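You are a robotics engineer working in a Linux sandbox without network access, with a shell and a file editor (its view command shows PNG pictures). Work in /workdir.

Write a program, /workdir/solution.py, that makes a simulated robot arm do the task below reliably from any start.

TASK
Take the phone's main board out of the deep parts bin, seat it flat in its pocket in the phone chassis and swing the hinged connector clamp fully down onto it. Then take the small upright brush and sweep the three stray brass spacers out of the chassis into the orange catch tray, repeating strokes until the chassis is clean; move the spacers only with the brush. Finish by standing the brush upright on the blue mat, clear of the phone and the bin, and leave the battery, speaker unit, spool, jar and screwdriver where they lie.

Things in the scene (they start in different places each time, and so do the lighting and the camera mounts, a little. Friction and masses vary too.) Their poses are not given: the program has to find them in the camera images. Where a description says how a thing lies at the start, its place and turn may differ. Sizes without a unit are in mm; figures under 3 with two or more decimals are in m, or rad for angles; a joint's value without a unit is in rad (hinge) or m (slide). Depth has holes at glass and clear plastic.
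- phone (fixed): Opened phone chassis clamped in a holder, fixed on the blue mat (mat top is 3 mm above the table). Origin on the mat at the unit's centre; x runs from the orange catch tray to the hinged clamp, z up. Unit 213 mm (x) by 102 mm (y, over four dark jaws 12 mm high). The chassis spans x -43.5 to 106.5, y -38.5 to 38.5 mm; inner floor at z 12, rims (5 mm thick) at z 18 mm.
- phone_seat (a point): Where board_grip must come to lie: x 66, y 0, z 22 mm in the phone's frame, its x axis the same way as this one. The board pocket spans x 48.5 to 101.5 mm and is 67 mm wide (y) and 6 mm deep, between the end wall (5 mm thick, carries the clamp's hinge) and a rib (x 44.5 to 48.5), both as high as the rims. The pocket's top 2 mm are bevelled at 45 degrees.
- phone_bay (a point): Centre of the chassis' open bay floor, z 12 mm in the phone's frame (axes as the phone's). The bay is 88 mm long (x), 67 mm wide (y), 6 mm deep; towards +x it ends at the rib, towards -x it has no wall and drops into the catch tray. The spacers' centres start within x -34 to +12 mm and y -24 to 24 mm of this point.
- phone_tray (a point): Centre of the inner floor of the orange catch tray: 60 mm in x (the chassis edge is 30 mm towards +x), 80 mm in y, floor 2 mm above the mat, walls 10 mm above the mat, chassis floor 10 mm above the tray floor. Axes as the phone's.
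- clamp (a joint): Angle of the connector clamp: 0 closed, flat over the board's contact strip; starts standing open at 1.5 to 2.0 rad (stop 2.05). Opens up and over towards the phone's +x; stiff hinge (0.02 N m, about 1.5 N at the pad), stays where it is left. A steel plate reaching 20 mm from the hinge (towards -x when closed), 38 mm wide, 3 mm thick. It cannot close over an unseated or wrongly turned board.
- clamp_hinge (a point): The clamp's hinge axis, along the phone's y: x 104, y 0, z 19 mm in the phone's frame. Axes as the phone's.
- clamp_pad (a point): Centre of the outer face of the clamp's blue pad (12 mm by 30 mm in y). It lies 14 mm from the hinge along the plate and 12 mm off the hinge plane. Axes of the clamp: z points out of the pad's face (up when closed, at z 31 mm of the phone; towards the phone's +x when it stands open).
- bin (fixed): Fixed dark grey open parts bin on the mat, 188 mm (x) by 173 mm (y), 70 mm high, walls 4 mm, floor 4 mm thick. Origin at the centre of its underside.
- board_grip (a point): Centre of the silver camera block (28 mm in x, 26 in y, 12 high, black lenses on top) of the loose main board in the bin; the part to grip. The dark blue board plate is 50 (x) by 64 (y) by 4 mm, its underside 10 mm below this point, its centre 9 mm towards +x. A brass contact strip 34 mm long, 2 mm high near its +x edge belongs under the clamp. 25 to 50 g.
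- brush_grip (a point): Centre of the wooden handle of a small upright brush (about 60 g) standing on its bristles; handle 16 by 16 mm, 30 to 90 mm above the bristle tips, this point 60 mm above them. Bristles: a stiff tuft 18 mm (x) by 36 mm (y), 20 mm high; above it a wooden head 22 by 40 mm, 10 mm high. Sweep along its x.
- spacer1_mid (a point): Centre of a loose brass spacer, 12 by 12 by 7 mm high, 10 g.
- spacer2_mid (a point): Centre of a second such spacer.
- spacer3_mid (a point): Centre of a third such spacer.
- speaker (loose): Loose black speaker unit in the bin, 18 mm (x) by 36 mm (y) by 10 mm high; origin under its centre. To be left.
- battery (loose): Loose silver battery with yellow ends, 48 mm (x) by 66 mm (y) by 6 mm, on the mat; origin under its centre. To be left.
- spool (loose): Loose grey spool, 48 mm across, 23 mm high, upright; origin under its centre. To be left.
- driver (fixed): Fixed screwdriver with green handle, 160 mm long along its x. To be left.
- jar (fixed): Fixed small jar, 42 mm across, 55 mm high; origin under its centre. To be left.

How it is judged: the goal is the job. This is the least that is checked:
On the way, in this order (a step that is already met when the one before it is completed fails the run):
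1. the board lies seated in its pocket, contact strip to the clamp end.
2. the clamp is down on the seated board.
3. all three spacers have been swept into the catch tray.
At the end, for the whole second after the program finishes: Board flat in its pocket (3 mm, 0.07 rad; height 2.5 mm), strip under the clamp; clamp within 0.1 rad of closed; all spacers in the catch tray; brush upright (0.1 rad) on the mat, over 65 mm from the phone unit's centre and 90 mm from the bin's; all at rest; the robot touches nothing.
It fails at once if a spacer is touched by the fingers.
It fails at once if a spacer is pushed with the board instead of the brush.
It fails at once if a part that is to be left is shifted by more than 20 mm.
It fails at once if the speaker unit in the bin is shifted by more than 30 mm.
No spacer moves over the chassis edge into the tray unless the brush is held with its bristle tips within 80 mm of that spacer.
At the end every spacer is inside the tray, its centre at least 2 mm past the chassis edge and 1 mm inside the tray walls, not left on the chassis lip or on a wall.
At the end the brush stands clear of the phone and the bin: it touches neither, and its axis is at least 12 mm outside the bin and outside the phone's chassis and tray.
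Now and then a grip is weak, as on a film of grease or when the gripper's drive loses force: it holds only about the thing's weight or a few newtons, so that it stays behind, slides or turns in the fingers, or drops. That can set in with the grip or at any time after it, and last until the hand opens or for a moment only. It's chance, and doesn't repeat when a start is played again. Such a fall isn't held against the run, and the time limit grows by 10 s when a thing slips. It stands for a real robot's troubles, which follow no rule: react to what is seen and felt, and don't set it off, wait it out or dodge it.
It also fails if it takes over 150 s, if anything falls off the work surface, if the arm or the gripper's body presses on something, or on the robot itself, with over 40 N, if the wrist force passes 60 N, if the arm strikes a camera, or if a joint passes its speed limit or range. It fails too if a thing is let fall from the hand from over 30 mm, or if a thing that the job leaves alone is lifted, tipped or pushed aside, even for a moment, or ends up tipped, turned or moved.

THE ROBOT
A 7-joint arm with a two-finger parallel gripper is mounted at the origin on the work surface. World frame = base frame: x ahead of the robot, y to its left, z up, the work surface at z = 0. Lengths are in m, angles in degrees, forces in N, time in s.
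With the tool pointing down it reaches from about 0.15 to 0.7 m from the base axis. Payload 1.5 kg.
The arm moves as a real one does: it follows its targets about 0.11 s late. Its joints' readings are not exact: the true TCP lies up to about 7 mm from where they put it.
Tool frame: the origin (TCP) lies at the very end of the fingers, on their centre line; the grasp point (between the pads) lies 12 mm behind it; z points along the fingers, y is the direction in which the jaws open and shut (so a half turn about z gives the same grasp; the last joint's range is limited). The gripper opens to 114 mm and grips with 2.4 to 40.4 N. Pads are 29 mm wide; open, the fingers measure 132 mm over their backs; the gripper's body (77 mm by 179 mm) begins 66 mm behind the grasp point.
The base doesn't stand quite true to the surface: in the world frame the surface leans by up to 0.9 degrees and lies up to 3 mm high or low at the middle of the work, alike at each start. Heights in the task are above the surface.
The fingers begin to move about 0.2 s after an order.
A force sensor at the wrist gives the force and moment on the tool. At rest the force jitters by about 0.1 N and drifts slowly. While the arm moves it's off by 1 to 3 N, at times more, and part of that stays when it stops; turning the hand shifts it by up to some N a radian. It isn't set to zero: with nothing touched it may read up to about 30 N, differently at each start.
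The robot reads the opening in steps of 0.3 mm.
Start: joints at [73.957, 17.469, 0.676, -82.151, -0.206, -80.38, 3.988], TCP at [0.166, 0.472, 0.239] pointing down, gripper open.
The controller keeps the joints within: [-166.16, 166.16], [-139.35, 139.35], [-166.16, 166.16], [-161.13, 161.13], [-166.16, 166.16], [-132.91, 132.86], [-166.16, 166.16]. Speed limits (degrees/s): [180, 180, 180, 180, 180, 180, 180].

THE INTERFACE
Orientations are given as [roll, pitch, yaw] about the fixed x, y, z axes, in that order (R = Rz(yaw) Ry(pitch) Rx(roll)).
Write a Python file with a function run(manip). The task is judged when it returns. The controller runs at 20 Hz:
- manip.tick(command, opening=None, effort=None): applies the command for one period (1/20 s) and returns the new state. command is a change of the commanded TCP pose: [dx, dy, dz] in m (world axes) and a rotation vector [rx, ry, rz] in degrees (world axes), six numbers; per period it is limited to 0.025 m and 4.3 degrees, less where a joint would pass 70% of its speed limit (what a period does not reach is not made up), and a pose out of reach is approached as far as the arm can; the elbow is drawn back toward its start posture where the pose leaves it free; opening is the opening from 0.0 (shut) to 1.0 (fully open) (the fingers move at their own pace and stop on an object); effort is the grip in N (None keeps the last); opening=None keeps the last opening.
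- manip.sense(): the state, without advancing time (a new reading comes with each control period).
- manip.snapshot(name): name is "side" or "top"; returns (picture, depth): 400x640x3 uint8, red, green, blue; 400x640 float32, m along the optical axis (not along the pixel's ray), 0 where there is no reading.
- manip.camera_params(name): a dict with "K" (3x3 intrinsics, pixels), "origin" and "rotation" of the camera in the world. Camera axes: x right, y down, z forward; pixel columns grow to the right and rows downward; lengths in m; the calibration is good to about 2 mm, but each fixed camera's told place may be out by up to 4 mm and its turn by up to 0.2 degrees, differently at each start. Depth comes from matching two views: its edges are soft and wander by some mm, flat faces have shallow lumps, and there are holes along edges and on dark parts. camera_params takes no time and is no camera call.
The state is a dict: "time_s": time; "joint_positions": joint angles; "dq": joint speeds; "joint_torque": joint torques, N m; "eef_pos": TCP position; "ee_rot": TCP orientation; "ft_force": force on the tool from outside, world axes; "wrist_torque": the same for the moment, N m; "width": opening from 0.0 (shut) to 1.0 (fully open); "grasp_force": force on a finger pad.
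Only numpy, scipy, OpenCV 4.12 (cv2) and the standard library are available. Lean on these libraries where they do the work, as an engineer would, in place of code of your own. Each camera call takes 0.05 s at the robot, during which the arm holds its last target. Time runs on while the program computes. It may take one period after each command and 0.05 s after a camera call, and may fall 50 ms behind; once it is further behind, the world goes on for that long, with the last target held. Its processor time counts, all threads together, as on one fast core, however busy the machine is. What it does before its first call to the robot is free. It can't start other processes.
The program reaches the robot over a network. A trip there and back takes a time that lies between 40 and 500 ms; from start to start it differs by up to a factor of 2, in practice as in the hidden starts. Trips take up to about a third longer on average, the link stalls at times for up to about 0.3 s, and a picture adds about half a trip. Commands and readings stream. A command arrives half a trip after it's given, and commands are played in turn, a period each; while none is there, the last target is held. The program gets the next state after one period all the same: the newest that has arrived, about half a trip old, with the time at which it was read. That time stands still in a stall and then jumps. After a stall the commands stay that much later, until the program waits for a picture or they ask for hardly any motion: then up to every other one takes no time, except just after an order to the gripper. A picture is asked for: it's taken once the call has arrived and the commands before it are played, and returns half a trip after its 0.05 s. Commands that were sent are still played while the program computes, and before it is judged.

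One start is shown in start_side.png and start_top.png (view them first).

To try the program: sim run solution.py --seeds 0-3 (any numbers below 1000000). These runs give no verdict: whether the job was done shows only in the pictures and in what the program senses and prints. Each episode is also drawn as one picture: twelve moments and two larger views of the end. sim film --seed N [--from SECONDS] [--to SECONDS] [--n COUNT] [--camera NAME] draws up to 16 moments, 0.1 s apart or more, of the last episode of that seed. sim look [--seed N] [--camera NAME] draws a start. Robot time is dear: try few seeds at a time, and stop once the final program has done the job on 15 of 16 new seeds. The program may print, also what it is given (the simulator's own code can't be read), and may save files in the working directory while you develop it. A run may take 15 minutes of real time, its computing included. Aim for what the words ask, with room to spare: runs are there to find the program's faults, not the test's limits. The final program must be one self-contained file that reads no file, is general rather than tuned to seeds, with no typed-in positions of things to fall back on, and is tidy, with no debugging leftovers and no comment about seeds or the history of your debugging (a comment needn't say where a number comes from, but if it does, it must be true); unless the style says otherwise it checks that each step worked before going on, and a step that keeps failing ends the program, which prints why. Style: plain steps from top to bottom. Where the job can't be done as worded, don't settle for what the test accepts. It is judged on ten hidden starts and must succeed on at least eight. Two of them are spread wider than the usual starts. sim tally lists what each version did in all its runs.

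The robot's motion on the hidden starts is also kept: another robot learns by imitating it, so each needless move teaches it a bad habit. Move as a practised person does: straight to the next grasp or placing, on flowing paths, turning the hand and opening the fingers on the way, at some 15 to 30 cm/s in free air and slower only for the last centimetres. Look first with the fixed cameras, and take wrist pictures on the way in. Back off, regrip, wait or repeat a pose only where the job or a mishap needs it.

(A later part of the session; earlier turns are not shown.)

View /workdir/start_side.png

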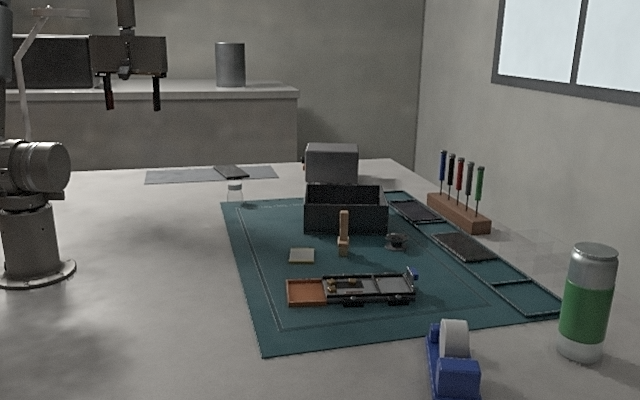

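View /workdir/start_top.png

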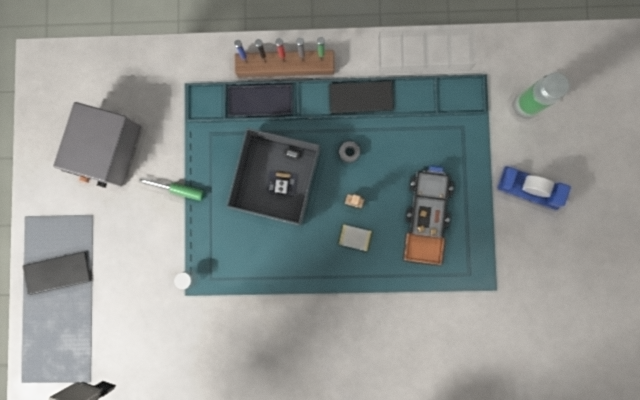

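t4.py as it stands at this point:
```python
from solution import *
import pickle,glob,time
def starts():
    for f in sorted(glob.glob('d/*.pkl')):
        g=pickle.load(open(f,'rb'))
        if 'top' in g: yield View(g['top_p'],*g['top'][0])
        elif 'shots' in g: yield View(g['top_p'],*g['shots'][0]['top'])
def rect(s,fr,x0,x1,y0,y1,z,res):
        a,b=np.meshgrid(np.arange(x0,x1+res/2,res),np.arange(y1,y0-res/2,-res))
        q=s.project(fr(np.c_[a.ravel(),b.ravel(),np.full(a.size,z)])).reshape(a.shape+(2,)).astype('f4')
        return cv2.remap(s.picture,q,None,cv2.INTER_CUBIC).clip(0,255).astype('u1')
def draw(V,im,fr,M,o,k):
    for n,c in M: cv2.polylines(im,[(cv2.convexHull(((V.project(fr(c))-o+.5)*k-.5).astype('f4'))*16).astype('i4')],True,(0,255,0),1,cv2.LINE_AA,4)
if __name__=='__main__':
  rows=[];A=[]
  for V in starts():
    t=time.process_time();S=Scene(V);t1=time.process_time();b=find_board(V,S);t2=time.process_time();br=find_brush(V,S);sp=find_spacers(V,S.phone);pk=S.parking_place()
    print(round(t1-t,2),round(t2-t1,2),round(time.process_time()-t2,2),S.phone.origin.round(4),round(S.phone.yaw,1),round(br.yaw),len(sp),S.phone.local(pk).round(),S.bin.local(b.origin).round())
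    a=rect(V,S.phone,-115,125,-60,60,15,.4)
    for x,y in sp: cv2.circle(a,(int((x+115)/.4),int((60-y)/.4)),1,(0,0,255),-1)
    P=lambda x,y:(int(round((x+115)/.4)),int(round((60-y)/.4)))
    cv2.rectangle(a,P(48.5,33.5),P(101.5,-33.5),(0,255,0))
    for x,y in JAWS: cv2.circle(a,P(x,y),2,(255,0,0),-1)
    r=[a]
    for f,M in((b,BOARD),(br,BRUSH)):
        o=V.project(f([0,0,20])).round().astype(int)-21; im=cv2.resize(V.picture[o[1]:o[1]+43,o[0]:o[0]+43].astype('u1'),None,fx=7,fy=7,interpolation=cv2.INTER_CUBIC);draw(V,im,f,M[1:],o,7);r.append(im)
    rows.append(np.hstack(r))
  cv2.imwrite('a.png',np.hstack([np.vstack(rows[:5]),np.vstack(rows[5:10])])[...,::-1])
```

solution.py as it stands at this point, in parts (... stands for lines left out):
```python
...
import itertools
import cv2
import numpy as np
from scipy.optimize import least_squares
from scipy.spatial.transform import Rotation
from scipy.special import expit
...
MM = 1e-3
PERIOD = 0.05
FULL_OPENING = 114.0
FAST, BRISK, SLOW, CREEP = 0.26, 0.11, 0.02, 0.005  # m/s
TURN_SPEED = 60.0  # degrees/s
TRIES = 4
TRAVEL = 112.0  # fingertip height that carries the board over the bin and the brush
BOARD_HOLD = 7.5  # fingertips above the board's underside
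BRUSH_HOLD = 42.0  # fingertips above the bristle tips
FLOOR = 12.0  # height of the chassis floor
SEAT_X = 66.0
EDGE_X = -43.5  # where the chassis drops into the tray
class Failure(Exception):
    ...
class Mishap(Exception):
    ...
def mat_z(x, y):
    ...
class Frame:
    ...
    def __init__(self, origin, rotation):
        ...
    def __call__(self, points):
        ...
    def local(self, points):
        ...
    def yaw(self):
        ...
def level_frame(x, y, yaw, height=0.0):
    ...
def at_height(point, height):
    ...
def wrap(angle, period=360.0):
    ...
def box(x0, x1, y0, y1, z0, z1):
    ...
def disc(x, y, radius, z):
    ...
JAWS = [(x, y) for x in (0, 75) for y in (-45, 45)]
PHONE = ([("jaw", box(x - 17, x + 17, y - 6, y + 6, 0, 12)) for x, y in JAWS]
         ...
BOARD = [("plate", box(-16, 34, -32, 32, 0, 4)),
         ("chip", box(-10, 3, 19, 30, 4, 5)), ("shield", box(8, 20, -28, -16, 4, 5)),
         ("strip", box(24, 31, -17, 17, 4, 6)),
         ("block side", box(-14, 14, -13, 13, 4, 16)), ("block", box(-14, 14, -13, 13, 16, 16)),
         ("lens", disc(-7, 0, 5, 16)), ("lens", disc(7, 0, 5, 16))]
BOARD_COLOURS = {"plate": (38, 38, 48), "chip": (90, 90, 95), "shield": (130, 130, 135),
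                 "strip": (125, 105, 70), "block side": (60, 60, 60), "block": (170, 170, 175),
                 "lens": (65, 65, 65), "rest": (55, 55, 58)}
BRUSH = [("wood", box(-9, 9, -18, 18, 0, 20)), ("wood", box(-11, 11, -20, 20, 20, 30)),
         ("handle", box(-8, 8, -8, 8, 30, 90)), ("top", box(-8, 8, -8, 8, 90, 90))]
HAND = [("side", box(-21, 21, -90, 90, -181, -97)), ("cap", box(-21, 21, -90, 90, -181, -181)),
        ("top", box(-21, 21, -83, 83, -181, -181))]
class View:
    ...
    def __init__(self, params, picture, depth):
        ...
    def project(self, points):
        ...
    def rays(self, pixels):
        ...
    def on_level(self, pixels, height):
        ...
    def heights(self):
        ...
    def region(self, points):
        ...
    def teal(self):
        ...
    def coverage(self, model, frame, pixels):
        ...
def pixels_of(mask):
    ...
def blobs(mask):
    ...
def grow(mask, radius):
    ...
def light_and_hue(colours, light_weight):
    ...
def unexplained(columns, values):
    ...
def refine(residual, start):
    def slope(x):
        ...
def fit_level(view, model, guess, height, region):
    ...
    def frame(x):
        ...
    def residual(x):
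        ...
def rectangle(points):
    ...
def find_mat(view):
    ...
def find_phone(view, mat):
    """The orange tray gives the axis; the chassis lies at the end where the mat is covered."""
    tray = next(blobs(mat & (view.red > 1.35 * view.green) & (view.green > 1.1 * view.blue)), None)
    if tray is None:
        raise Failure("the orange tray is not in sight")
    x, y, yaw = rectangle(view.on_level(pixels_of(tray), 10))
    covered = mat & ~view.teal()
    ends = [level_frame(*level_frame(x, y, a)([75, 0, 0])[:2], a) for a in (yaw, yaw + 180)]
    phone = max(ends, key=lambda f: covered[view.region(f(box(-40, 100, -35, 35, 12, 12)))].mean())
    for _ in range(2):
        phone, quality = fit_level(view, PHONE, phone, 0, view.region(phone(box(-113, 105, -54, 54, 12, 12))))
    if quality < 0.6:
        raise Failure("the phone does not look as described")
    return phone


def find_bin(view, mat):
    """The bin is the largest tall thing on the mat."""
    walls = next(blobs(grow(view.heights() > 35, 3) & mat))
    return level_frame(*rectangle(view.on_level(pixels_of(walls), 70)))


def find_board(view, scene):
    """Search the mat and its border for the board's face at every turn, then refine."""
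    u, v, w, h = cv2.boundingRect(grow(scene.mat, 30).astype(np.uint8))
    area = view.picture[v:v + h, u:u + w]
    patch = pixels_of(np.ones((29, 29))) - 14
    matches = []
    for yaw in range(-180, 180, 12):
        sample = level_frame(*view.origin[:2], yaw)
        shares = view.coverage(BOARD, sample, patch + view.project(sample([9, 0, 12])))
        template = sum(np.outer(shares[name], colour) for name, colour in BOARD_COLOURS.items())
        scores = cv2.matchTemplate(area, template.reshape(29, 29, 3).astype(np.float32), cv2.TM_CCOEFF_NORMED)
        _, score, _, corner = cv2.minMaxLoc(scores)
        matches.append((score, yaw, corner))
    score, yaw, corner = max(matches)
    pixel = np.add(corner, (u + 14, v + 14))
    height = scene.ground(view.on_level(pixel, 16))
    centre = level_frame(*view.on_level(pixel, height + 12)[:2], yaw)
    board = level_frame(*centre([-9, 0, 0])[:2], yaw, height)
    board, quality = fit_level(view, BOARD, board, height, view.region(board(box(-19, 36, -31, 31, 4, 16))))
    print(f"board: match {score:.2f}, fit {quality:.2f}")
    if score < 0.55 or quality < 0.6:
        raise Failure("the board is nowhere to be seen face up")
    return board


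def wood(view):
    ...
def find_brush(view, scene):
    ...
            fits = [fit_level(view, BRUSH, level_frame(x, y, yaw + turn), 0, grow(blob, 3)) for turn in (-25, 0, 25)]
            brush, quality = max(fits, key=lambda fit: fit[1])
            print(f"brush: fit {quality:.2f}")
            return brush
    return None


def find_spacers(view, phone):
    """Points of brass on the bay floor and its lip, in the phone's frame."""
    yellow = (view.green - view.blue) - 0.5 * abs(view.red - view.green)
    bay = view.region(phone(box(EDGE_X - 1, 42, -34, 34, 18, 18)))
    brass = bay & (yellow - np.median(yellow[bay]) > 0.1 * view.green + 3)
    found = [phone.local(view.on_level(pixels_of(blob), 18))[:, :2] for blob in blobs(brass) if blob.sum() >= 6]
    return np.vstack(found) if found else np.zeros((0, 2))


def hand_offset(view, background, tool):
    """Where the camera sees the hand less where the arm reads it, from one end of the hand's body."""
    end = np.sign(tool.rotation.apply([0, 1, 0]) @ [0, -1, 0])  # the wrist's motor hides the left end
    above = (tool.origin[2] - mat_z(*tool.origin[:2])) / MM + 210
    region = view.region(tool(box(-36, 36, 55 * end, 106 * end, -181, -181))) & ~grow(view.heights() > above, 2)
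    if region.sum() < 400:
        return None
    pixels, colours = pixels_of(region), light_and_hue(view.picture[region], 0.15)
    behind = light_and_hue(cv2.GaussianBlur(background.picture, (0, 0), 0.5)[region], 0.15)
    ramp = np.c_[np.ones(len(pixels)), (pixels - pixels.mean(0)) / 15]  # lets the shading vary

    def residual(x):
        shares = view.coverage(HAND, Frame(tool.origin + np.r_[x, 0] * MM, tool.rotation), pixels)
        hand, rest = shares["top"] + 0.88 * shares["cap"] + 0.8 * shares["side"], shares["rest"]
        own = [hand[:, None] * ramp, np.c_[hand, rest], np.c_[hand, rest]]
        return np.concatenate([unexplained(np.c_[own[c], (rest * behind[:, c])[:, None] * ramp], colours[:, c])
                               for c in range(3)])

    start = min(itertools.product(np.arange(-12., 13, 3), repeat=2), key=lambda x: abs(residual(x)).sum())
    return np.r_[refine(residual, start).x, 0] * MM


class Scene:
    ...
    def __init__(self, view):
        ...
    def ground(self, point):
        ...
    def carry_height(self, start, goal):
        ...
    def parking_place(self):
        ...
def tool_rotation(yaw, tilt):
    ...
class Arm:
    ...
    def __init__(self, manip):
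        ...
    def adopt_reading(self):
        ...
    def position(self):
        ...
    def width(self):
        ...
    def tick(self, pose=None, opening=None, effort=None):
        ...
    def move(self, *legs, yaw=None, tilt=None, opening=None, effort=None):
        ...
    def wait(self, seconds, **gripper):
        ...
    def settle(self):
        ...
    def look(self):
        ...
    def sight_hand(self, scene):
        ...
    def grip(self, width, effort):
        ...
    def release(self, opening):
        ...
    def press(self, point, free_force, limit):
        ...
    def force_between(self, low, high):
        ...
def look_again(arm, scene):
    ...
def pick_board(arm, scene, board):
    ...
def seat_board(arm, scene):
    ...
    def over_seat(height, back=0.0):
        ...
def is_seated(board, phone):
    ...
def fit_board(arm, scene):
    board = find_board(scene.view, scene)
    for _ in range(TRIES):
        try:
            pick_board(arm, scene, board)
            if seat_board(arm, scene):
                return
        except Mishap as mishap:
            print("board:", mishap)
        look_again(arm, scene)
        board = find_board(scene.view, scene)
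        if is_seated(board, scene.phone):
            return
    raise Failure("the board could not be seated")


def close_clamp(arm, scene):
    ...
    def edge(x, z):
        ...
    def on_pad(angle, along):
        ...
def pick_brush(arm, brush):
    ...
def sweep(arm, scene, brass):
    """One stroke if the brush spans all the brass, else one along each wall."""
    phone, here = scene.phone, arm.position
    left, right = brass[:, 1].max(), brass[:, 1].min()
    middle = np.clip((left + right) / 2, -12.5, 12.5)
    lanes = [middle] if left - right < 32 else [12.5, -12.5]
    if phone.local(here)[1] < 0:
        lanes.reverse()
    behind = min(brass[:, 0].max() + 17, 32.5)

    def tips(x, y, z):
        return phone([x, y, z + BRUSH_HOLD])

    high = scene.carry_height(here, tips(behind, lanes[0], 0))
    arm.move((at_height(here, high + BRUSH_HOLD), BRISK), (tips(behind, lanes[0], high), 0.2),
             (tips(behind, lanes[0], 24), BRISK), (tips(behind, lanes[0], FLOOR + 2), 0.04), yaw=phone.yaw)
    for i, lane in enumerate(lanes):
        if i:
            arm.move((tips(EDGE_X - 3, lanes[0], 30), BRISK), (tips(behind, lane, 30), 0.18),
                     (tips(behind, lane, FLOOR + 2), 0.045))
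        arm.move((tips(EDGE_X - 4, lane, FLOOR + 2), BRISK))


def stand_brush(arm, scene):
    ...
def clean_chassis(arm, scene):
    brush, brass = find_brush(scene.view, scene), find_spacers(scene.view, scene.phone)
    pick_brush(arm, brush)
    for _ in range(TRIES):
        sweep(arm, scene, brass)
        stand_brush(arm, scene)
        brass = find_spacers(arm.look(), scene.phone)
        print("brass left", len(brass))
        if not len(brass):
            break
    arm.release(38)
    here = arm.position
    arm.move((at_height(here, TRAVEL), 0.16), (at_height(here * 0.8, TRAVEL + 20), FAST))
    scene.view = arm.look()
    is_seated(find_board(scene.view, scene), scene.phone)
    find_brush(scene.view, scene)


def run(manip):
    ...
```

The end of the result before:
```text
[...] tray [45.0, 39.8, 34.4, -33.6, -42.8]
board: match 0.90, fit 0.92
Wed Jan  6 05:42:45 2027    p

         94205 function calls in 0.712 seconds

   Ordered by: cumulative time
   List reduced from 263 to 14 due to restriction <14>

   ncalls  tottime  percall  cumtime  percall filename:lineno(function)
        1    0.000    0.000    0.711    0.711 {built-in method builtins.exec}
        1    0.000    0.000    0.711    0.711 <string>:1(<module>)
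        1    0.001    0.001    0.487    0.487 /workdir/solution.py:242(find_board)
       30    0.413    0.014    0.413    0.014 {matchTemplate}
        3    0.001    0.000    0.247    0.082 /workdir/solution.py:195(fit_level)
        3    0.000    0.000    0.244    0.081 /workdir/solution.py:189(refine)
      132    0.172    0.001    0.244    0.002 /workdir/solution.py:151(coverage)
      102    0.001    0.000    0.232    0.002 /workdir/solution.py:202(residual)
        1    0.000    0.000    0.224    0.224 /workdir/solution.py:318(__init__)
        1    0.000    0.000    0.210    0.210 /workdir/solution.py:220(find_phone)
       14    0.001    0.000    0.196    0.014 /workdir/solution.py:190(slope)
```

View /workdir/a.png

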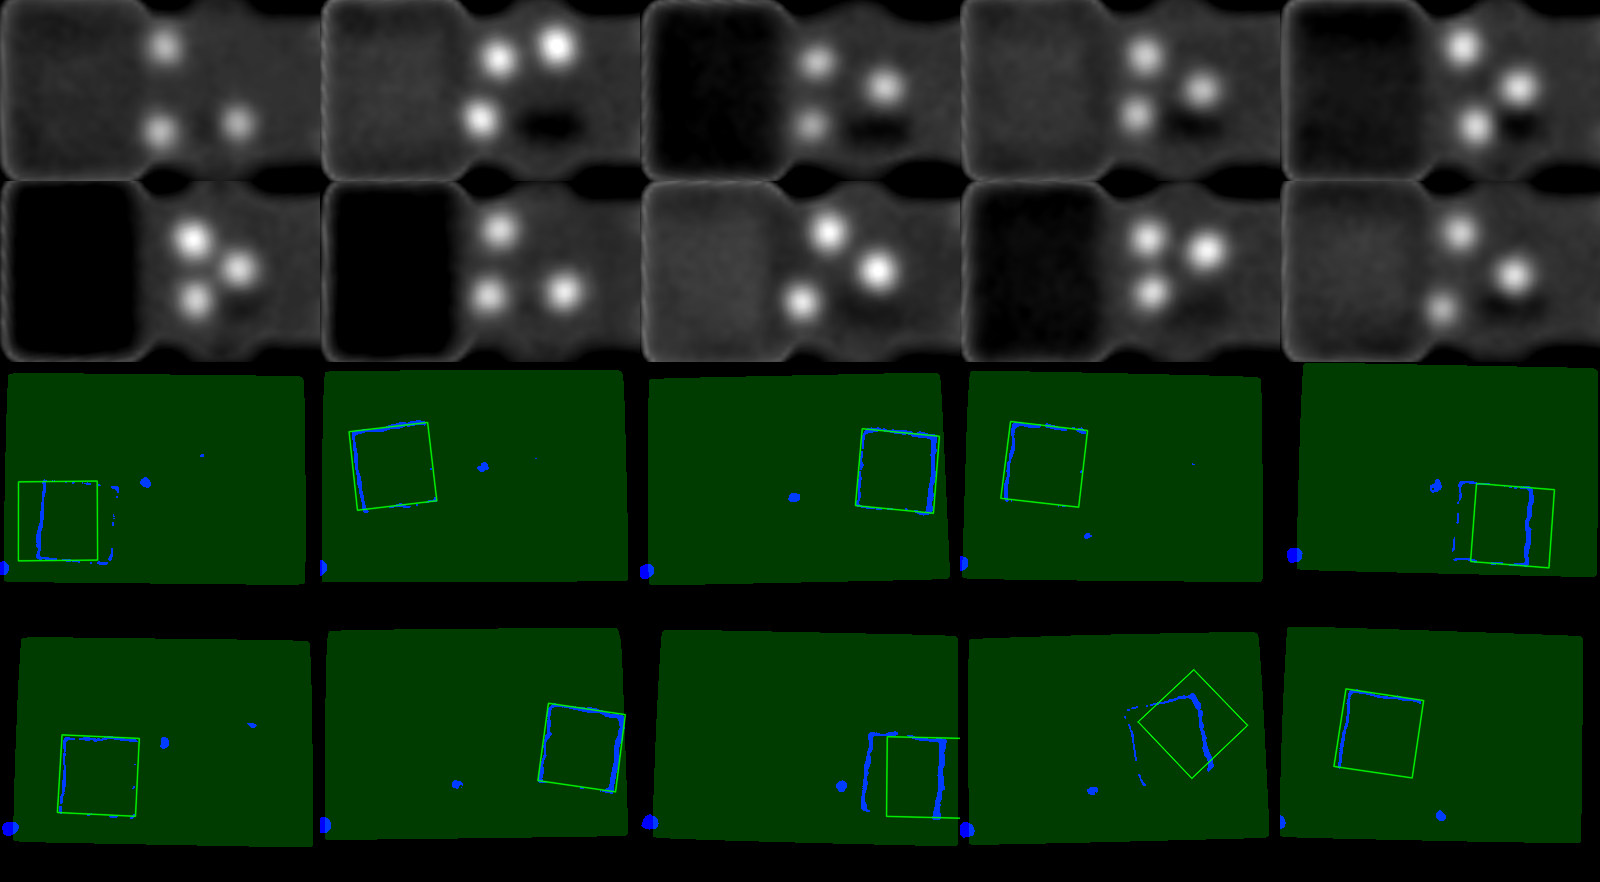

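```bash
cd /workdir; python3 - <<'E'
s=open('solution.py').read()
def rep(a,b):
    global s
    assert s.count(a)==1,(a,s.count(a)); s=s.replace(a,b)
a=s.index('JAWS = ');b=s.index('BOARD = [')
s=s[:a]+'''PHONE = [("tray wall", box(-106.5, -43.5, -43, 43, 0, 10)), ("tray", box(-103.5, -43.5, -40, 40, 10, 10)),
         ("rim", box(-43.5, 106.5, -38.5, 38.5, 0, 18)),
         ("bay", box(-43.5, 44.5, -33.5, 33.5, 15, 15)), ("pocket", box(48.5, 101.5, -33.5, 33.5, 15, 15)),
         ("foil", box(-25, 24.5, -4, 24, 12, 12)), ("cable", box(-9.5, 20, -24, -15.5, 12, 12))]
'''+s[b:]
rep('''        phone, quality = fit_level(view, PHONE, phone, 0, view.region(phone(box(-113, 105, -54, 54, 12, 12))))
''','''        region = view.region(phone(box(-113, -46, -50, 50, 10, 10))) | view.region(phone(box(-46, 105, -38, 38, 18, 18)))
        phone, quality = fit_level(view, PHONE, phone, 0, region)
''')
rep('''    """The bin is the largest tall thing on the mat."""
    walls = next(blobs(grow(view.heights() > 35, 3) & mat))
    return level_frame(*rectangle(view.on_level(pixels_of(walls), 70)))
''','''    """The bin is the largest dark grey thing on the mat."""
    dark = mat & ~view.teal() & (view.green < 1.1 * np.median(view.green[mat]))
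    solid = cv2.morphologyEx(dark.astype(np.uint8), cv2.MORPH_OPEN, np.ones((9, 9)))
    return level_frame(*rectangle(view.on_level(pixels_of(next(blobs(solid))), 55)))
''')
rep('''def find_board(view, scene):
    """Search the mat and its border for the board's face at every turn, then refine."""
    u, v, w, h = cv2.boundingRect(grow(scene.mat, 30).astype(np.uint8))
''','''def find_board(view, scene, region):
    """Search a region of the picture for the board's face at every turn, then refine."""
    u, v, w, h = cv2.boundingRect(grow(region, 14).astype(np.uint8))
''')
rep("    board = find_board(scene.view, scene)\n    for","    board = find_board(scene.view, scene, scene.view.region(scene.bin(box(-90, 90, -90, 90, 0, 0))))\n    for")
rep("        board = find_board(scene.view, scene)\n","        board = find_board(scene.view, scene, scene.mat)\n")
rep("is_seated(find_board(scene.view, scene), scene.phone)","is_seated(find_board(scene.view, scene, scene.view.region(scene.phone(box(60, 90, -15, 15, 20, 20)))), scene.phone)")
a=s.index('def find_spacers');b=s.index('def hand_offset')
s=s[:a]+'''def find_spacers(view, phone):
    """Centres of the brass spots on the bay floor and its lip, in the phone's frame."""
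    yellow = (view.green - view.blue) - 0.5 * abs(view.red - view.green)
    bay = view.region(phone(box(EDGE_X - 1, 42, -33, 33, 18, 18)))
    floor = np.median(yellow[bay]) + 0.05 * np.percentile(view.green[bay], 75)
    peaks = bay & (yellow > floor) & (yellow == cv2.dilate(yellow, np.ones((5, 5))))
    return phone.local(view.on_level(pixels_of(peaks), 18))[:, :2]


'''+s[b:]
rep("left - right < 32","left - right < 22")
rep("brass[:, 0].max() + 17, 32.5","brass[:, 0].max() + 23, 32.5")
open('solution.py','w').write(s)
E
sed -i 's/for x,y in JAWS: cv2.circle.*/pass/; s/b=find_board(V,S)/b=find_board(V,S,V.region(S.bin(box(-90,90,-90,90,0,0))))/' t4.py; python3 t4.py | grep -v '^b'
cat > mk.sh <<'E'
#!/bin/bash
# development copy of the solution that records everything it is given
cat solution.py > dev.py; cat >> dev.py <<'F'

import pickle, builtins, traceback
_run = run
def run(manip):
    global print
    rec = dict(ticks=[], shots=[], p={n: manip.camera_params(n) for n in ("top", "side")})
    print = lambda *a: builtins.print("%.1f" % manip.sense()["time_s"], *a)
    class M:
        sense = staticmethod(manip.sense); camera_params = staticmethod(manip.camera_params)
        def tick(s, c, o=None, e=None):
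            st = manip.tick(c, o, e); rec["ticks"].append((c, o, e, st)); return st
        def snapshot(s, n):
            r = manip.snapshot(n); rec["shots"].append((n, r, manip.sense())); return r
    try:
        _run(M())
        M().snapshot("side")
    finally:
        name = "/workdir/r/%d.pkl" % (rec["p"]["top"]["origin"][0] * 1e6)
        builtins.print(name); pickle.dump(rec, open(name, "wb"))
F
E
chmod +x mk.sh; mkdir -p r; ./mk.sh; sim run dev.py --seeds 0-1
```

```text
0.07 0.11 0.08 [ 0.56   -0.106   0.0063] -3.0 162 3 [-148.  -66.   -0.] [-10.  34.   4.]
0.33 0.39 0.07 [ 0.5503 -0.1157  0.0063] -12.6 134 3 [-153.   34.   -0.] [ 8. 16.  4.]
0.35 0.11 0.07 [0.5694 0.1216 0.0058] 11.3 13 3 [-155.    1.   -0.] [12. 41.  4.]
0.37 0.12 0.08 [ 0.5447 -0.1644  0.0064] -10.6 28 3 [-148.   62.   -1.] [ 4. 26.  4.]
0.41 0.11 0.08 [0.5529 0.1599 0.0057] 2.0 27 3 [-148.  -60.    0.] [-2. 39.  4.]
0.39 0.1 0.08 [ 0.5419 -0.1896  0.0064] -11.1 37 3 [-151.   54.   -1.] [16. 27.  4.]
0.43 0.39 0.08 [0.5474 0.182  0.0056] -5.3 -174 3 [-148.   57.    0.] [ 9. 14.  4.]
0.32 0.1 0.08 [0.5632 0.2188 0.0056] -6.7 112 3 [-155.    1.    0.] [-5. 31.  4.]
0.27 0.18 0.08 [0.493  0.2179 0.0054] 6.9 -171 3 [-92. -91.   0.] [ 8. 28.  4.]
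0.38 0.12 0.08 [ 0.5828 -0.1738  0.0065] 6.7 133 3 [-156.   -1.   -1.] [-6. 31.  4.]
seed 0: ran (37.37 s, 0.57 s of it while the program computed)
  peaks (forces smoothed over 0.04 s; joint_speed as a share of its limit): {'wrist_N': 8.3, 'joint_speed': 0.41}
  printed:
    0.8 board: match 0.92, fit 0.93
    4.7 hand seen off its reading by [2.1 4.8] mm
    7.0 gripped 25.8 mm with 20.0 N
    10.8 hand seen off its reading by [2.9 3.6] mm
    14.0   press 0.7: [-1.2  1.1  8.3]
    14.0 force on entering the pocket: [-0.  -0.4  0.4] N
    18.4   press 0.7: [-0.4 -0.1  0.6]
    19.0   press 1.3: [-0.8 -0.8  0.7]
    19.6   press 1.9: [-0.9 -0.5  1.1]
    20.2   press 2.5: [-3.   0.5  4.8]
    20.2 clamp pad pressed to 0.0 mm from closed
    20.3 brush: fit 0.84
    23.4 gripped 15.8 mm with 15.0 N
    32.1 brass left 0
    34.9 board: match 0.79, fit 0.82
    34.9 board lies 1.2 mm, 0.3 mm, 0.8 degrees off its seat
    35.0 brush: fit 0.76
    35.0 done
    /workdir/r/494396.pkl
seed 1: ran (43.19 s, 0.93 s of it while the program computed)
  peaks (forces smoothed over 0.04 s; joint_speed as a share of its limit): {'wrist_N': 7.73, 'joint_speed': 0.28}
  printed:
    0.7 board: match 0.88, fit 0.90
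    5.5 hand seen off its reading by [-1.1 11.6] mm
    7.7 gripped 25.8 mm with 20.0 N
    11.5 hand seen off its reading by [-3.2  7.1] mm
    14.2   press 0.7: [ 4.4  0.9 -0.3]
    14.8   press 1.3: [5.9 1.3 0.1]
    15.4   press 1.9: [6.8 1.3 0.4]
    15.4 force on entering the pocket: [0.8 0.2 0.7] N
    20.1 board: match 0.79, fit 0.85
    20.1 board lies 1.8 mm, -0.5 mm, -0.2 degrees off its seat
    26.2   press 0.7: [-0.1  0.1  2.2]
    26.8   press 1.3: [-0.  -0.5  4.5]
    26.8 clamp pad pressed to -0.0 mm from closed
    26.8 brush: fit 0.86
    29.8 gripped 15.8 mm with 15.0 N
    38.1 brass left 0
    40.9 board: match 0.74, fit 0.75
    40.9 board lies 1.7 mm, -0.6 mm, 0.1 degrees off its seat
    40.9 brush: fit 0.88
    40.9 done
    /workdir/r/479512.pkl
seed 0 drawn, picture: /workdir/pics/film_12_0.png
seed 1 drawn, picture: /workdir/pics/film_12_1.png
2 run
```

```bash
cd /workdir; cat > an.py <<'E'
from t4 import *
import sys,matplotlib
E
python3 -c "import matplotlib" ; cat > an.py <<'E'
from t4 import *
import sys
def loadr(n):
    r=pickle.load(open(f'r/{n}.pkl','rb')); r['V']=[View(r['p'][k],*x) for k,x,s in r['shots']]; r['S']=Scene(r['V'][0]); return r
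def trace(r,t0,t1,st=1):
    last=None
    for c,o,e,s in r['ticks'][::st]:
        if t0<s['time_s']<t1:
            if last is None: last=s['ft_force']
            print(round(s['time_s'],2),r['S'].phone.local(s['eef_pos']).round(1),r['S'].phone.rotation.inv().apply(s['ft_force']-last).round(1),round(s['width']*114,1),round(s['grasp_force'],1))
def tool(s): return Frame(s['eef_pos'],Rotation.from_euler('xyz',s['ee_rot'],degrees=True))
if __name__=='__main__':
    rows=[]
    for n in sys.argv[1:]:
        r=loadr(n);V=r['V'];S=r['S']
        a=[rect(V[i],tool(r['shots'][i][2]),-60,60,0,120,-181,.4) for i in (1,2)]+[rect(V[-2],S.phone,-190,125,-60,60,15,.4)]
        c=V[-1].project(S.phone([-40,0,25]));a.append(cv2.resize(cv2.getRectSubPix(V[-1].picture,(180,75),tuple(c)).astype('u1'),(722,301),interpolation=cv2.INTER_CUBIC))
        rows.append(np.hstack(a))
    cv2.imwrite('a.png',np.vstack(rows)[...,::-1])
E
python3 an.py 494396 479512; python3 -c "
from an import *
r=loadr(479512);trace(r,12,15.6,2);print();trace(r,23,27,2)
r=loadr(494396);print();trace(r,12,20.3,2);print();trace(r,25.5,31,2)"
```

View /workdir/a.png

```text
12.01 [ 61.1 -11.5  55.1] [0. 0. 0.] 25.8 8.0
12.09 [ 61.1 -11.5  55.1] [ 0.2  0.1 -0.1] 25.8 8.0
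12.21 [ 61.  -11.4  54.6] [-0.1  0.4  0.3] 25.8 8.0
12.32 [ 61.6 -11.2  52.7] [ 0.3 -0.1  0.1] 25.8 8.0
12.42 [ 62.1 -10.7  48.9] [-0.4 -0.1  0.9] 25.8 8.0
12.52 [62.7 -9.6 43.7] [-0.5  0.6  1.1] 25.8 8.0
12.57 [63.1 -9.1 40.7] [0.1 0.4 0.5] 25.8 8.0
12.64 [63.8 -8.6 37.7] [-0.1  0.3  0.3] 25.8 8.0
12.81 [65.1 -8.  31.5] [-0.1  0.5 -0.1] 25.8 8.0
12.92 [65.7 -8.  29.1] [0.2 0.3 0.4] 25.8 8.0
13.03 [66.3 -8.4 27.6] [-0.3  0.4  0.4] 25.8 8.0
13.11 [66.3 -8.6 26.4] [-0.1  0.7  0.3] 25.8 8.0
13.21 [66.2 -8.8 24.9] [-0.   0.3  0.6] 25.8 8.0
13.32 [66.4 -8.8 23.3] [0.8 0.7 0.4] 25.8 8.0
13.41 [67.1 -8.9 22.5] [0.7 0.1 1.3] 25.8 8.0
13.49 [67.6 -8.9 22. ] [1.2 0.3 2.3] 25.8 8.0
13.56 [67.6 -8.9 21. ] [2.  0.2 0.6] 25.8 8.0
13.68 [67.6 -8.9 20. ] [3.  0.2 0.4] 25.8 8.0
13.79 [67.6 -8.9 19.6] [3.5 0.4 0.5] 25.8 8.0
13.87 [67.6 -8.9 19.4] [3.9 0.5 0.6] 25.8 8.0
13.97 [67.6 -8.9 19.2] [3.8 0.4 0.6] 25.8 8.0
14.07 [67.6 -8.9 19.1] [4.1 0.3 1. ] 25.8 8.0
14.22 [67.6 -8.9 19.1] [5.2 0.4 0.7] 25.8 8.0
14.32 [67.5 -8.9 19.1] [5.2 0.4 1. ] 25.8 8.0
14.42 [67.5 -8.9 19.1] [5.3 0.5 1. ] 25.8 8.0
14.51 [67.5 -8.9 19.1] [5.7 0.6 1. ] 25.8 8.0
14.59 [67.5 -8.9 19. ] [5.8 0.5 1.1] 25.8 8.0
14.7 [67.5 -8.9 19. ] [6.1 0.5 1.2] 25.8 8.0
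14.81 [67.5 -8.9 19. ] [6.  0.4 1.1] 25.8 8.0
14.9 [67.5 -9.  18.9] [6.2 0.6 1.2] 25.8 8.0
15.0 [67.5 -8.9 18.8] [6.4 0.3 1.3] 25.8 8.0
15.12 [67.5 -9.  18.7] [6.4 0.3 1.4] 25.8 8.0
15.18 [67.5 -9.  18.6] [6.6 0.3 1.2] 25.8 8.0
15.32 [67.5 -9.  18.5] [6.9 0.5 1.2] 25.8 8.0
15.38 [67.5 -9.  18.5] [7.  0.3 1.5] 25.8 8.0
15.51 [67.5 -9.  18.4] [6.9 0.5 1.5] 25.8 8.0

23.14 [17.  -7.  71.5] [0. 0. 0.] 0.5 0.0
23.23 [31.5 -6.8 69. ] [ 0.4 -0.1  1.1] 0.5 0.0
23.32 [46.  -6.6 66.5] [-0.8  0.6  1.2] 0.5 0.0
23.36 [51.2 -6.6 65.6] [-0.7 -0.2  1.6] 0.5 0.0
23.53 [78.9 -6.2 60.8] [ 0.1 -0.2  0.4] 0.5 0.0
23.62 [93.3 -6.  58.3] [-0.2 -0.7  0.9] 0.5 0.0
23.74 [110.6  -5.8  55.2] [-0.3 -0.5  0.8] 0.5 0.0
23.82 [121.7  -5.7  53. ] [ 0.1 -1.4  0.9] 0.5 0.0
23.94 [136.5  -5.6  46.9] [1.3 0.2 1.2] 0.5 0.0
24.03 [141.   -6.1  40.1] [1.6 0.3 0.9] 0.5 0.0
24.12 [142.   -6.6  34.8] [0.1 0.2 0.4] 0.5 0.0
24.2 [142.4  -7.1  31.3] [ 0.3 -0.1  2.8] 0.5 0.0
24.32 [140.2  -7.6  26.8] [ 4.9 -0.3  3.3] 0.5 1.9
24.43 [135.9  -7.5  30.4] [ 4.7 -0.5  2.9] 0.5 2.3
24.53 [130.3  -7.5  33.5] [3.  0.6 2.5] 0.5 1.5
24.62 [125.1  -7.5  34.5] [1.4 0.9 0.2] 0.5 0.5
24.73 [120.2  -8.2  35.7] [2.2 0.6 0.9] 0.5 0.4
24.84 [115.9  -8.9  36.9] [1.2 0.4 1.1] 0.5 0.3
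24.93 [112.3  -9.3  36.9] [1.5 0.3 1.1] 0.5 0.3
25.0 [109.8  -9.6  36.4] [ 1.5 -0.2  1.1] 0.5 0.3
25.12 [106.3 -10.   35.1] [1.3 0.2 1.5] 0.5 0.3
25.24 [104.4 -10.1  33.8] [ 0.9 -0.1  1.6] 0.5 0.3
25.32 [103.5 -10.   33.1] [ 1.3 -0.1  1.6] 0.5 0.3
25.42 [102.9 -10.   32.4] [0.7 0.2 1.5] 0.5 0.3
25.47 [102.7 -10.   32.1] [ 0.8 -0.   1.5] 0.5 0.3
25.57 [102.3  -9.9  31.7] [1.  0.  1.4] 0.5 0.3
25.74 [102.  -10.   31.1] [ 1. -0.  2.] 0.5 0.5
25.82 [102.  -10.   31.1] [1.  0.1 2.5] 0.5 0.8
25.94 [102.  -10.   31.1] [1.1 0.1 3.4] 0.5 1.1
26.03 [101.9 -10.   31.1] [1.  0.1 3.7] 0.5 1.3
26.12 [101.9 -10.   31. ] [ 1.2 -0.1  3.8] 0.5 1.5
26.22 [101.9 -10.   31. ] [1.2 0.  4.3] 0.5 1.7
26.34 [101.9 -10.   31. ] [1.2 0.2 5.1] 0.5 2.1
26.44 [101.9  -9.9  31. ] [ 1.  -0.2  5.4] 0.5 2.3
26.53 [101.9 -10.   31. ] [ 0.8 -0.4  5.6] 0.5 2.4
26.6 [101.9 -10.   31. ] [ 1.1 -0.4  5.9] 0.5 2.5
26.73 [101.9  -9.9  31. ] [ 1.  -0.6  6.1] 0.5 2.6
26.8 [101.9  -9.9  31. ] [ 0.9 -0.7  6.3] 0.5 2.7

12.03 [63.3 -5.  43.1] [0. 0. 0.] 25.8 8.0
12.13 [63.9 -4.9 37.5] [ 0.1  0.4 -0.1] 25.8 8.0
12.24 [64.5 -5.  33.3] [-0.   0.8  0.1] 25.8 8.0
12.34 [64.7 -5.  30.6] [-0.   0.7  0.4] 25.8 8.0
12.46 [64.8 -5.  28.4] [-0.4  0.7  0.4] 25.8 8.0
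12.56 [64.8 -5.  26.8] [-0.1  0.9  0.4] 25.8 8.0
12.66 [64.8 -5.  25.2] [0.2 0.5 0.6] 25.8 8.0
12.72 [64.7 -5.  24.3] [-0.2  0.4  0.1] 25.8 8.0
12.83 [64.5 -4.3 23.3] [-0.3  0.3  1.3] 25.8 8.0
12.94 [64.3 -3.6 21.5] [0.  0.3 0.3] 25.8 8.0
13.04 [64.5 -3.6 20.8] [0.1 0.5 0.6] 25.8 8.0
13.15 [64.5 -4.3 20.3] [0.2 0.4 0.4] 25.8 8.0
13.25 [64.5 -4.4 19.9] [-0.1  0.8  0.5] 25.8 8.0
13.35 [64.4 -4.4 19.7] [-0.1  0.5  1.2] 25.8 8.0
13.44 [64.4 -4.4 19.7] [-0.4  0.7  2.3] 25.8 8.0
13.54 [64.4 -4.4 19.6] [-0.4  0.9  3.9] 25.8 8.0
13.63 [64.4 -4.4 19.6] [-0.6  1.3  5.7] 25.8 8.0
13.75 [64.4 -4.4 19.6] [-1.3  1.4  8. ] 25.8 8.0
13.84 [64.4 -4.4 19.6] [-1.5  1.5  9. ] 25.8 8.0
13.94 [64.4 -4.4 19.6] [-1.5  1.5  8.9] 25.8 8.0
14.04 [64.4 -4.4 19.6] [-1.5  1.6  8.8] 25.8 8.0
14.06 [64.4 -4.4 19.6] [-1.4  1.6  8.8] 25.8 8.0
14.16 [64.4 -4.4 19.6] [-1.3  1.5  8.8] 25.8 8.0
14.28 [64.8 -4.5 18.9] [0.  0.6 2.3] 25.8 5.3
14.44 [65.1 -4.5 17.8] [0.1 1.2 0.5] 25.8 3.5
14.52 [64.8 -4.5 17.6] [0.1 1.3 0.7] 25.8 3.5
14.63 [64.6 -4.5 17.7] [0.4 1.  0.4] 25.8 3.5
14.73 [64.3 -4.5 18.1] [0.1 1.4 0.3] 25.8 3.5
14.82 [64.3 -4.5 18.7] [-0.2  1.6  0.4] 25.8 3.5
14.93 [64.6 -5.9 19.4] [0.2 0.2 0.3] 30.4 0.0
15.06 [64.8 -7.9 19.9] [-0.1  0.8  0.8] 35.8 0.0
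15.15 [64.7 -8.7 20. ] [-0.7  0.3  0.6] 36.0 0.0
15.25 [64.6 -7.  20.1] [0.  0.6 0.6] 36.0 0.0
15.32 [64.2 -6.3 20.8] [-0.   0.3  0.2] 36.0 0.0
15.42 [62.3 -5.9 23.8] [-0.4  0.   0.6] 36.0 0.0
15.55 [61.8 -5.7 35.1] [-0.3 -0.4 -0.1] 36.0 0.0
15.65 [66.1 -5.1 45.2] [ 0.7 -0.4  0.4] 36.0 0.0
15.75 [75.4 -4.5 55. ] [0.9 0.1 1.3] 29.1 0.0
15.82 [84.1 -3.8 58.1] [-0.2  0.5  1.3] 22.0 0.0
15.9 [96.3 -3.1 59.1] [0.3 0.8 0.4] 12.8 0.0
16.05 [119.9  -2.7  58.9] [ 0.3 -0.3  0.9] 1.0 0.0
16.15 [134.4  -3.   56.8] [0.9 0.7 0.6] 0.5 0.0
16.2 [138.7  -3.5  54.4] [0.4 0.  0.4] 0.5 0.0
16.29 [142.   -5.   47.4] [ 0.9 -0.6  1.1] 0.5 0.0
16.4 [142.9  -4.6  39.4] [-0.5 -0.2  1.1] 0.5 0.0
16.54 [137.2  -4.1  30. ] [-0.2  0.5 -0.1] 0.5 0.0
16.59 [134.3  -3.7  27.9] [-0.5  0.4 -0.6] 0.5 0.0
16.69 [131.3  -4.   29.3] [ 0.7  0.9 -0.4] 0.5 0.4
16.83 [126.5  -4.6  34.8] [1.3 0.9 0.1] 0.5 0.4
16.93 [122.6  -5.   37.8] [1.9 0.3 0.2] 0.5 0.4
17.04 [117.8  -5.3  39.4] [1.2 0.1 1.2] 0.5 0.4
17.14 [113.3  -5.5  39.4] [1.2 1.1 1.1] 0.5 0.3
17.2 [110.8  -5.5  39. ] [1.4 0.1 0.7] 0.5 0.3
17.3 [107.2  -5.5  37.7] [0.4 0.4 0.9] 0.5 0.3
17.45 [103.7  -5.5  35.7] [0.6 0.3 0.8] 0.5 0.3
17.55 [102.5  -5.5  34.7] [0.8 0.7 0.6] 0.5 0.3
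17.65 [101.7  -5.5  33.9] [0.7 0.6 0.7] 0.5 0.3
17.71 [101.4  -5.5  33.5] [0.3 0.3 1. ] 0.5 0.3
17.8 [101.   -5.5  33. ] [0.6 0.7 1.4] 0.5 0.3
17.94 [100.6  -5.5  32.4] [0.5 0.5 1.5] 0.5 0.3
18.03 [100.3  -5.5  32.1] [0.5 0.4 1.6] 0.5 0.4
18.14 [100.1  -5.6  31.7] [0.3 0.4 1.8] 0.5 0.4
18.22 [100.   -5.6  31.6] [0.3 0.5 1.6] 0.5 0.4
18.32 [100.   -5.6  31.5] [0.3 0.2 1.7] 0.5 0.5
18.45 [100.   -5.5  31.5] [ 0.  -0.3  1.7] 0.5 0.5
18.53 [100.   -5.5  31.5] [ 0.2 -0.5  1.8] 0.5 0.5
18.65 [100.   -5.   31.5] [ 0.  -0.3  1.3] 0.5 0.5
18.74 [99.9 -4.8 31.5] [ 0.  -0.5  1.8] 0.5 0.5
18.83 [99.9 -4.8 31.5] [-0.1 -0.3  1.7] 0.5 0.5
18.93 [99.9 -4.8 31.5] [ 0.  -0.4  1.7] 0.5 0.5
18.99 [99.9 -4.8 31.4] [ 0.1 -0.5  1.6] 0.5 0.5
19.14 [99.9 -4.8 31.4] [-0.1 -0.4  1.6] 0.5 0.5
19.25 [99.8 -4.8 31.3] [ 0.  -0.1  1.7] 0.5 0.5
19.33 [99.8 -4.8 31.3] [-0.1 -0.2  1.4] 0.5 0.5
19.42 [99.8 -4.8 31.2] [ 0.1 -0.2  2. ] 0.5 0.6
19.55 [99.7 -4.8 31.2] [-0.2 -0.1  2.1] 0.5 0.8
19.65 [99.7 -4.8 31.1] [-0.5  0.1  2.7] 0.5 1.0
19.72 [99.7 -4.9 31.1] [-0.8  0.1  3.2] 0.5 1.2
19.77 [99.7 -4.8 31.1] [-0.8  0.2  3.3] 0.5 1.3
19.95 [99.7 -4.9 31.1] [-1.8  0.2  4.8] 0.5 2.0
20.02 [99.7 -4.9 31.1] [-2.2  0.4  5.4] 0.5 2.3
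20.13 [99.7 -4.9 31. ] [-2.6  0.4  6. ] 0.5 2.6
20.25 [99.7 -4.9 31. ] [-2.6  0.5  6.2] 0.5 2.7

25.62 [32.4  5.7 72.2] [0. 0. 0.] 15.8 15.0
25.65 [32.4  7.7 69.9] [-0.7  2.1 -0.5] 15.8 15.0
25.76 [32.  11.2 63.8] [-0.6  1.3  0.5] 15.8 15.0
25.86 [31.8 10.3 60.2] [-0.3  1.2 -0.2] 15.8 15.0
26.02 [31.2  6.8 58. ] [-0.6  0.9  0. ] 15.8 15.0
26.12 [31.   5.2 57.5] [-0.1  0.4  0.2] 15.8 15.0
26.21 [28.2  6.3 55.2] [-0.1  0.7 -0.7] 15.8 15.0
26.27 [25.1  6.7 54.4] [0.2 0.9 1.8] 15.8 15.0
26.42 [11.5  7.2 54.4] [0.7 0.5 0.3] 15.8 15.0
26.52 [ 0.4  7.5 54.4] [-0.5  1.8 -0.4] 15.8 15.0
26.62 [-10.7   7.6  54.4] [-1.2  1.4  0.2] 15.8 15.0
26.7 [-19.8   7.6  54.5] [-0.7  1.6 -0.6] 15.8 15.0
26.8 [-30.7   7.6  54.7] [-1.1  0.7 -0.1] 15.8 15.0
26.92 [-41.6   7.6  55. ] [-0.7  1.6 -0.7] 15.8 15.0
26.92 [-41.6   7.6  55. ] [-0.7  1.6 -0.7] 15.8 15.0
26.92 [-41.6   7.6  55. ] [-0.7  1.6 -0.7] 15.8 15.0
27.18 [-49.    7.5  56.6] [-0.4  1.  -0.2] 15.8 15.0
27.27 [-48.    7.6  57.1] [-0.1  1.  -0.7] 15.8 15.0
27.4 [-51.7   7.1  59.5] [-0.7  1.1 -0.7] 15.8 15.0
27.5 [-47.    6.9  65.7] [-0.6  2.2 -0.1] 15.8 15.0
27.61 [-34.9   6.8  74. ] [-0.6  2.7  0.9] 15.8 15.0
27.69 [-23.    2.1  76.3] [-0.8  0.7 -0.7] 15.8 15.0
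27.82 [-2.3 -5.3 76.9] [-0.2  1.7  0.1] 15.8 15.0
27.91 [ 13.5 -10.6  76.5] [ 1.   0.1 -0.3] 15.8 15.0
28.0 [ 24.3 -16.   75.3] [0.  0.3 0.3] 15.8 15.0
28.1 [ 29.7 -17.   71.5] [0.3 1.  0.2] 15.8 15.0
28.2 [ 30.1 -17.2  66.4] [-1.   1.  -0.6] 15.8 15.0
28.32 [ 32.  -17.   62.3] [-0.9  1.3 -0.2] 15.8 15.0
28.39 [ 32.8 -16.9  60.5] [-0.2  1.1 -0.1] 15.8 15.0
28.42 [ 32.5 -16.9  59.9] [-1.2  0.9  0.4] 15.8 15.0
28.42 [ 32.5 -16.9  59.9] [-1.2  0.9  0.4] 15.8 15.0
28.67 [ 30.9 -17.1  57.3] [0.1 1.1 0. ] 15.8 15.0
28.76 [ 28.  -17.8  54.9] [-0.1  0.9 -0.2] 15.8 15.0
28.86 [ 22.3 -18.4  54.5] [0.1 0.8 1.8] 15.8 15.0
29.01 [  6.7 -18.1  54.5] [0.5 1.2 0.5] 15.8 15.0
29.11 [ -4.4 -17.9  54.5] [-0.   1.6  0.2] 15.8 15.0
29.18 [-12.6 -17.9  54.6] [-0.   0.5 -0.4] 15.8 15.0
29.31 [-26.3 -17.9  54.8] [-1.4  0.5  0.5] 15.8 15.0
29.39 [-35.  -17.9  54.9] [-1.1  1.2 -0.2] 15.8 15.0
29.49 [-44.1 -17.9  55.3] [-1.   1.6 -0.4] 15.8 15.0
29.62 [-49.  -17.8  56.2] [-0.7  1.4 -0.8] 15.8 15.0
29.7 [-49.3 -17.7  56.6] [-0.2  1.1 -0.7] 15.8 8.0
29.8 [-48.9 -17.5  57. ] [-0.6  1.3 -0.3] 15.8 8.0
29.91 [-48.6 -17.4  58.6] [ 0.9  1.3 -1.3] 15.8 8.0
30.01 [-53.  -17.6  63.5] [-1.3  1.2 -1.1] 15.8 8.0
30.12 [-51.1 -16.6  73. ] [1.1 0.3 0.4] 15.8 8.0
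30.15 [-52.7 -15.7  76.2] [-1.3  0.4  0.4] 15.8 8.0
30.15 [-52.7 -15.7  76.2] [-1.3  0.4  0.4] 15.8 8.0
30.39 [-84.3  -0.7  84.6] [ 0.6  1.5 -0.6] 15.8 8.0
30.48 [-99.4   6.2  84.7] [-1.   0.8 -0.6] 15.8 8.0
30.62 [-125.    17.6   84.5] [-1.2  0.2 -0.6] 15.8 8.0
30.72 [-142.    25.5   82.4] [-3.1  1.1 -0.8] 15.8 8.0
30.82 [-150.7   29.7   76.2] [-1.   1.3  0.2] 15.8 8.0
30.89 [-152.8   30.5   71.2] [-1.6  1.2  0.7] 15.8 8.0
30.94 [-153.    30.4   66.6] [-0.5  0.3  1.2] 15.8 8.0
Traceback (most recent call last):
  File "<string>", line 1, in <module>
    import matplotlib
ModuleNotFoundError: No module named 'matplotlib'
```

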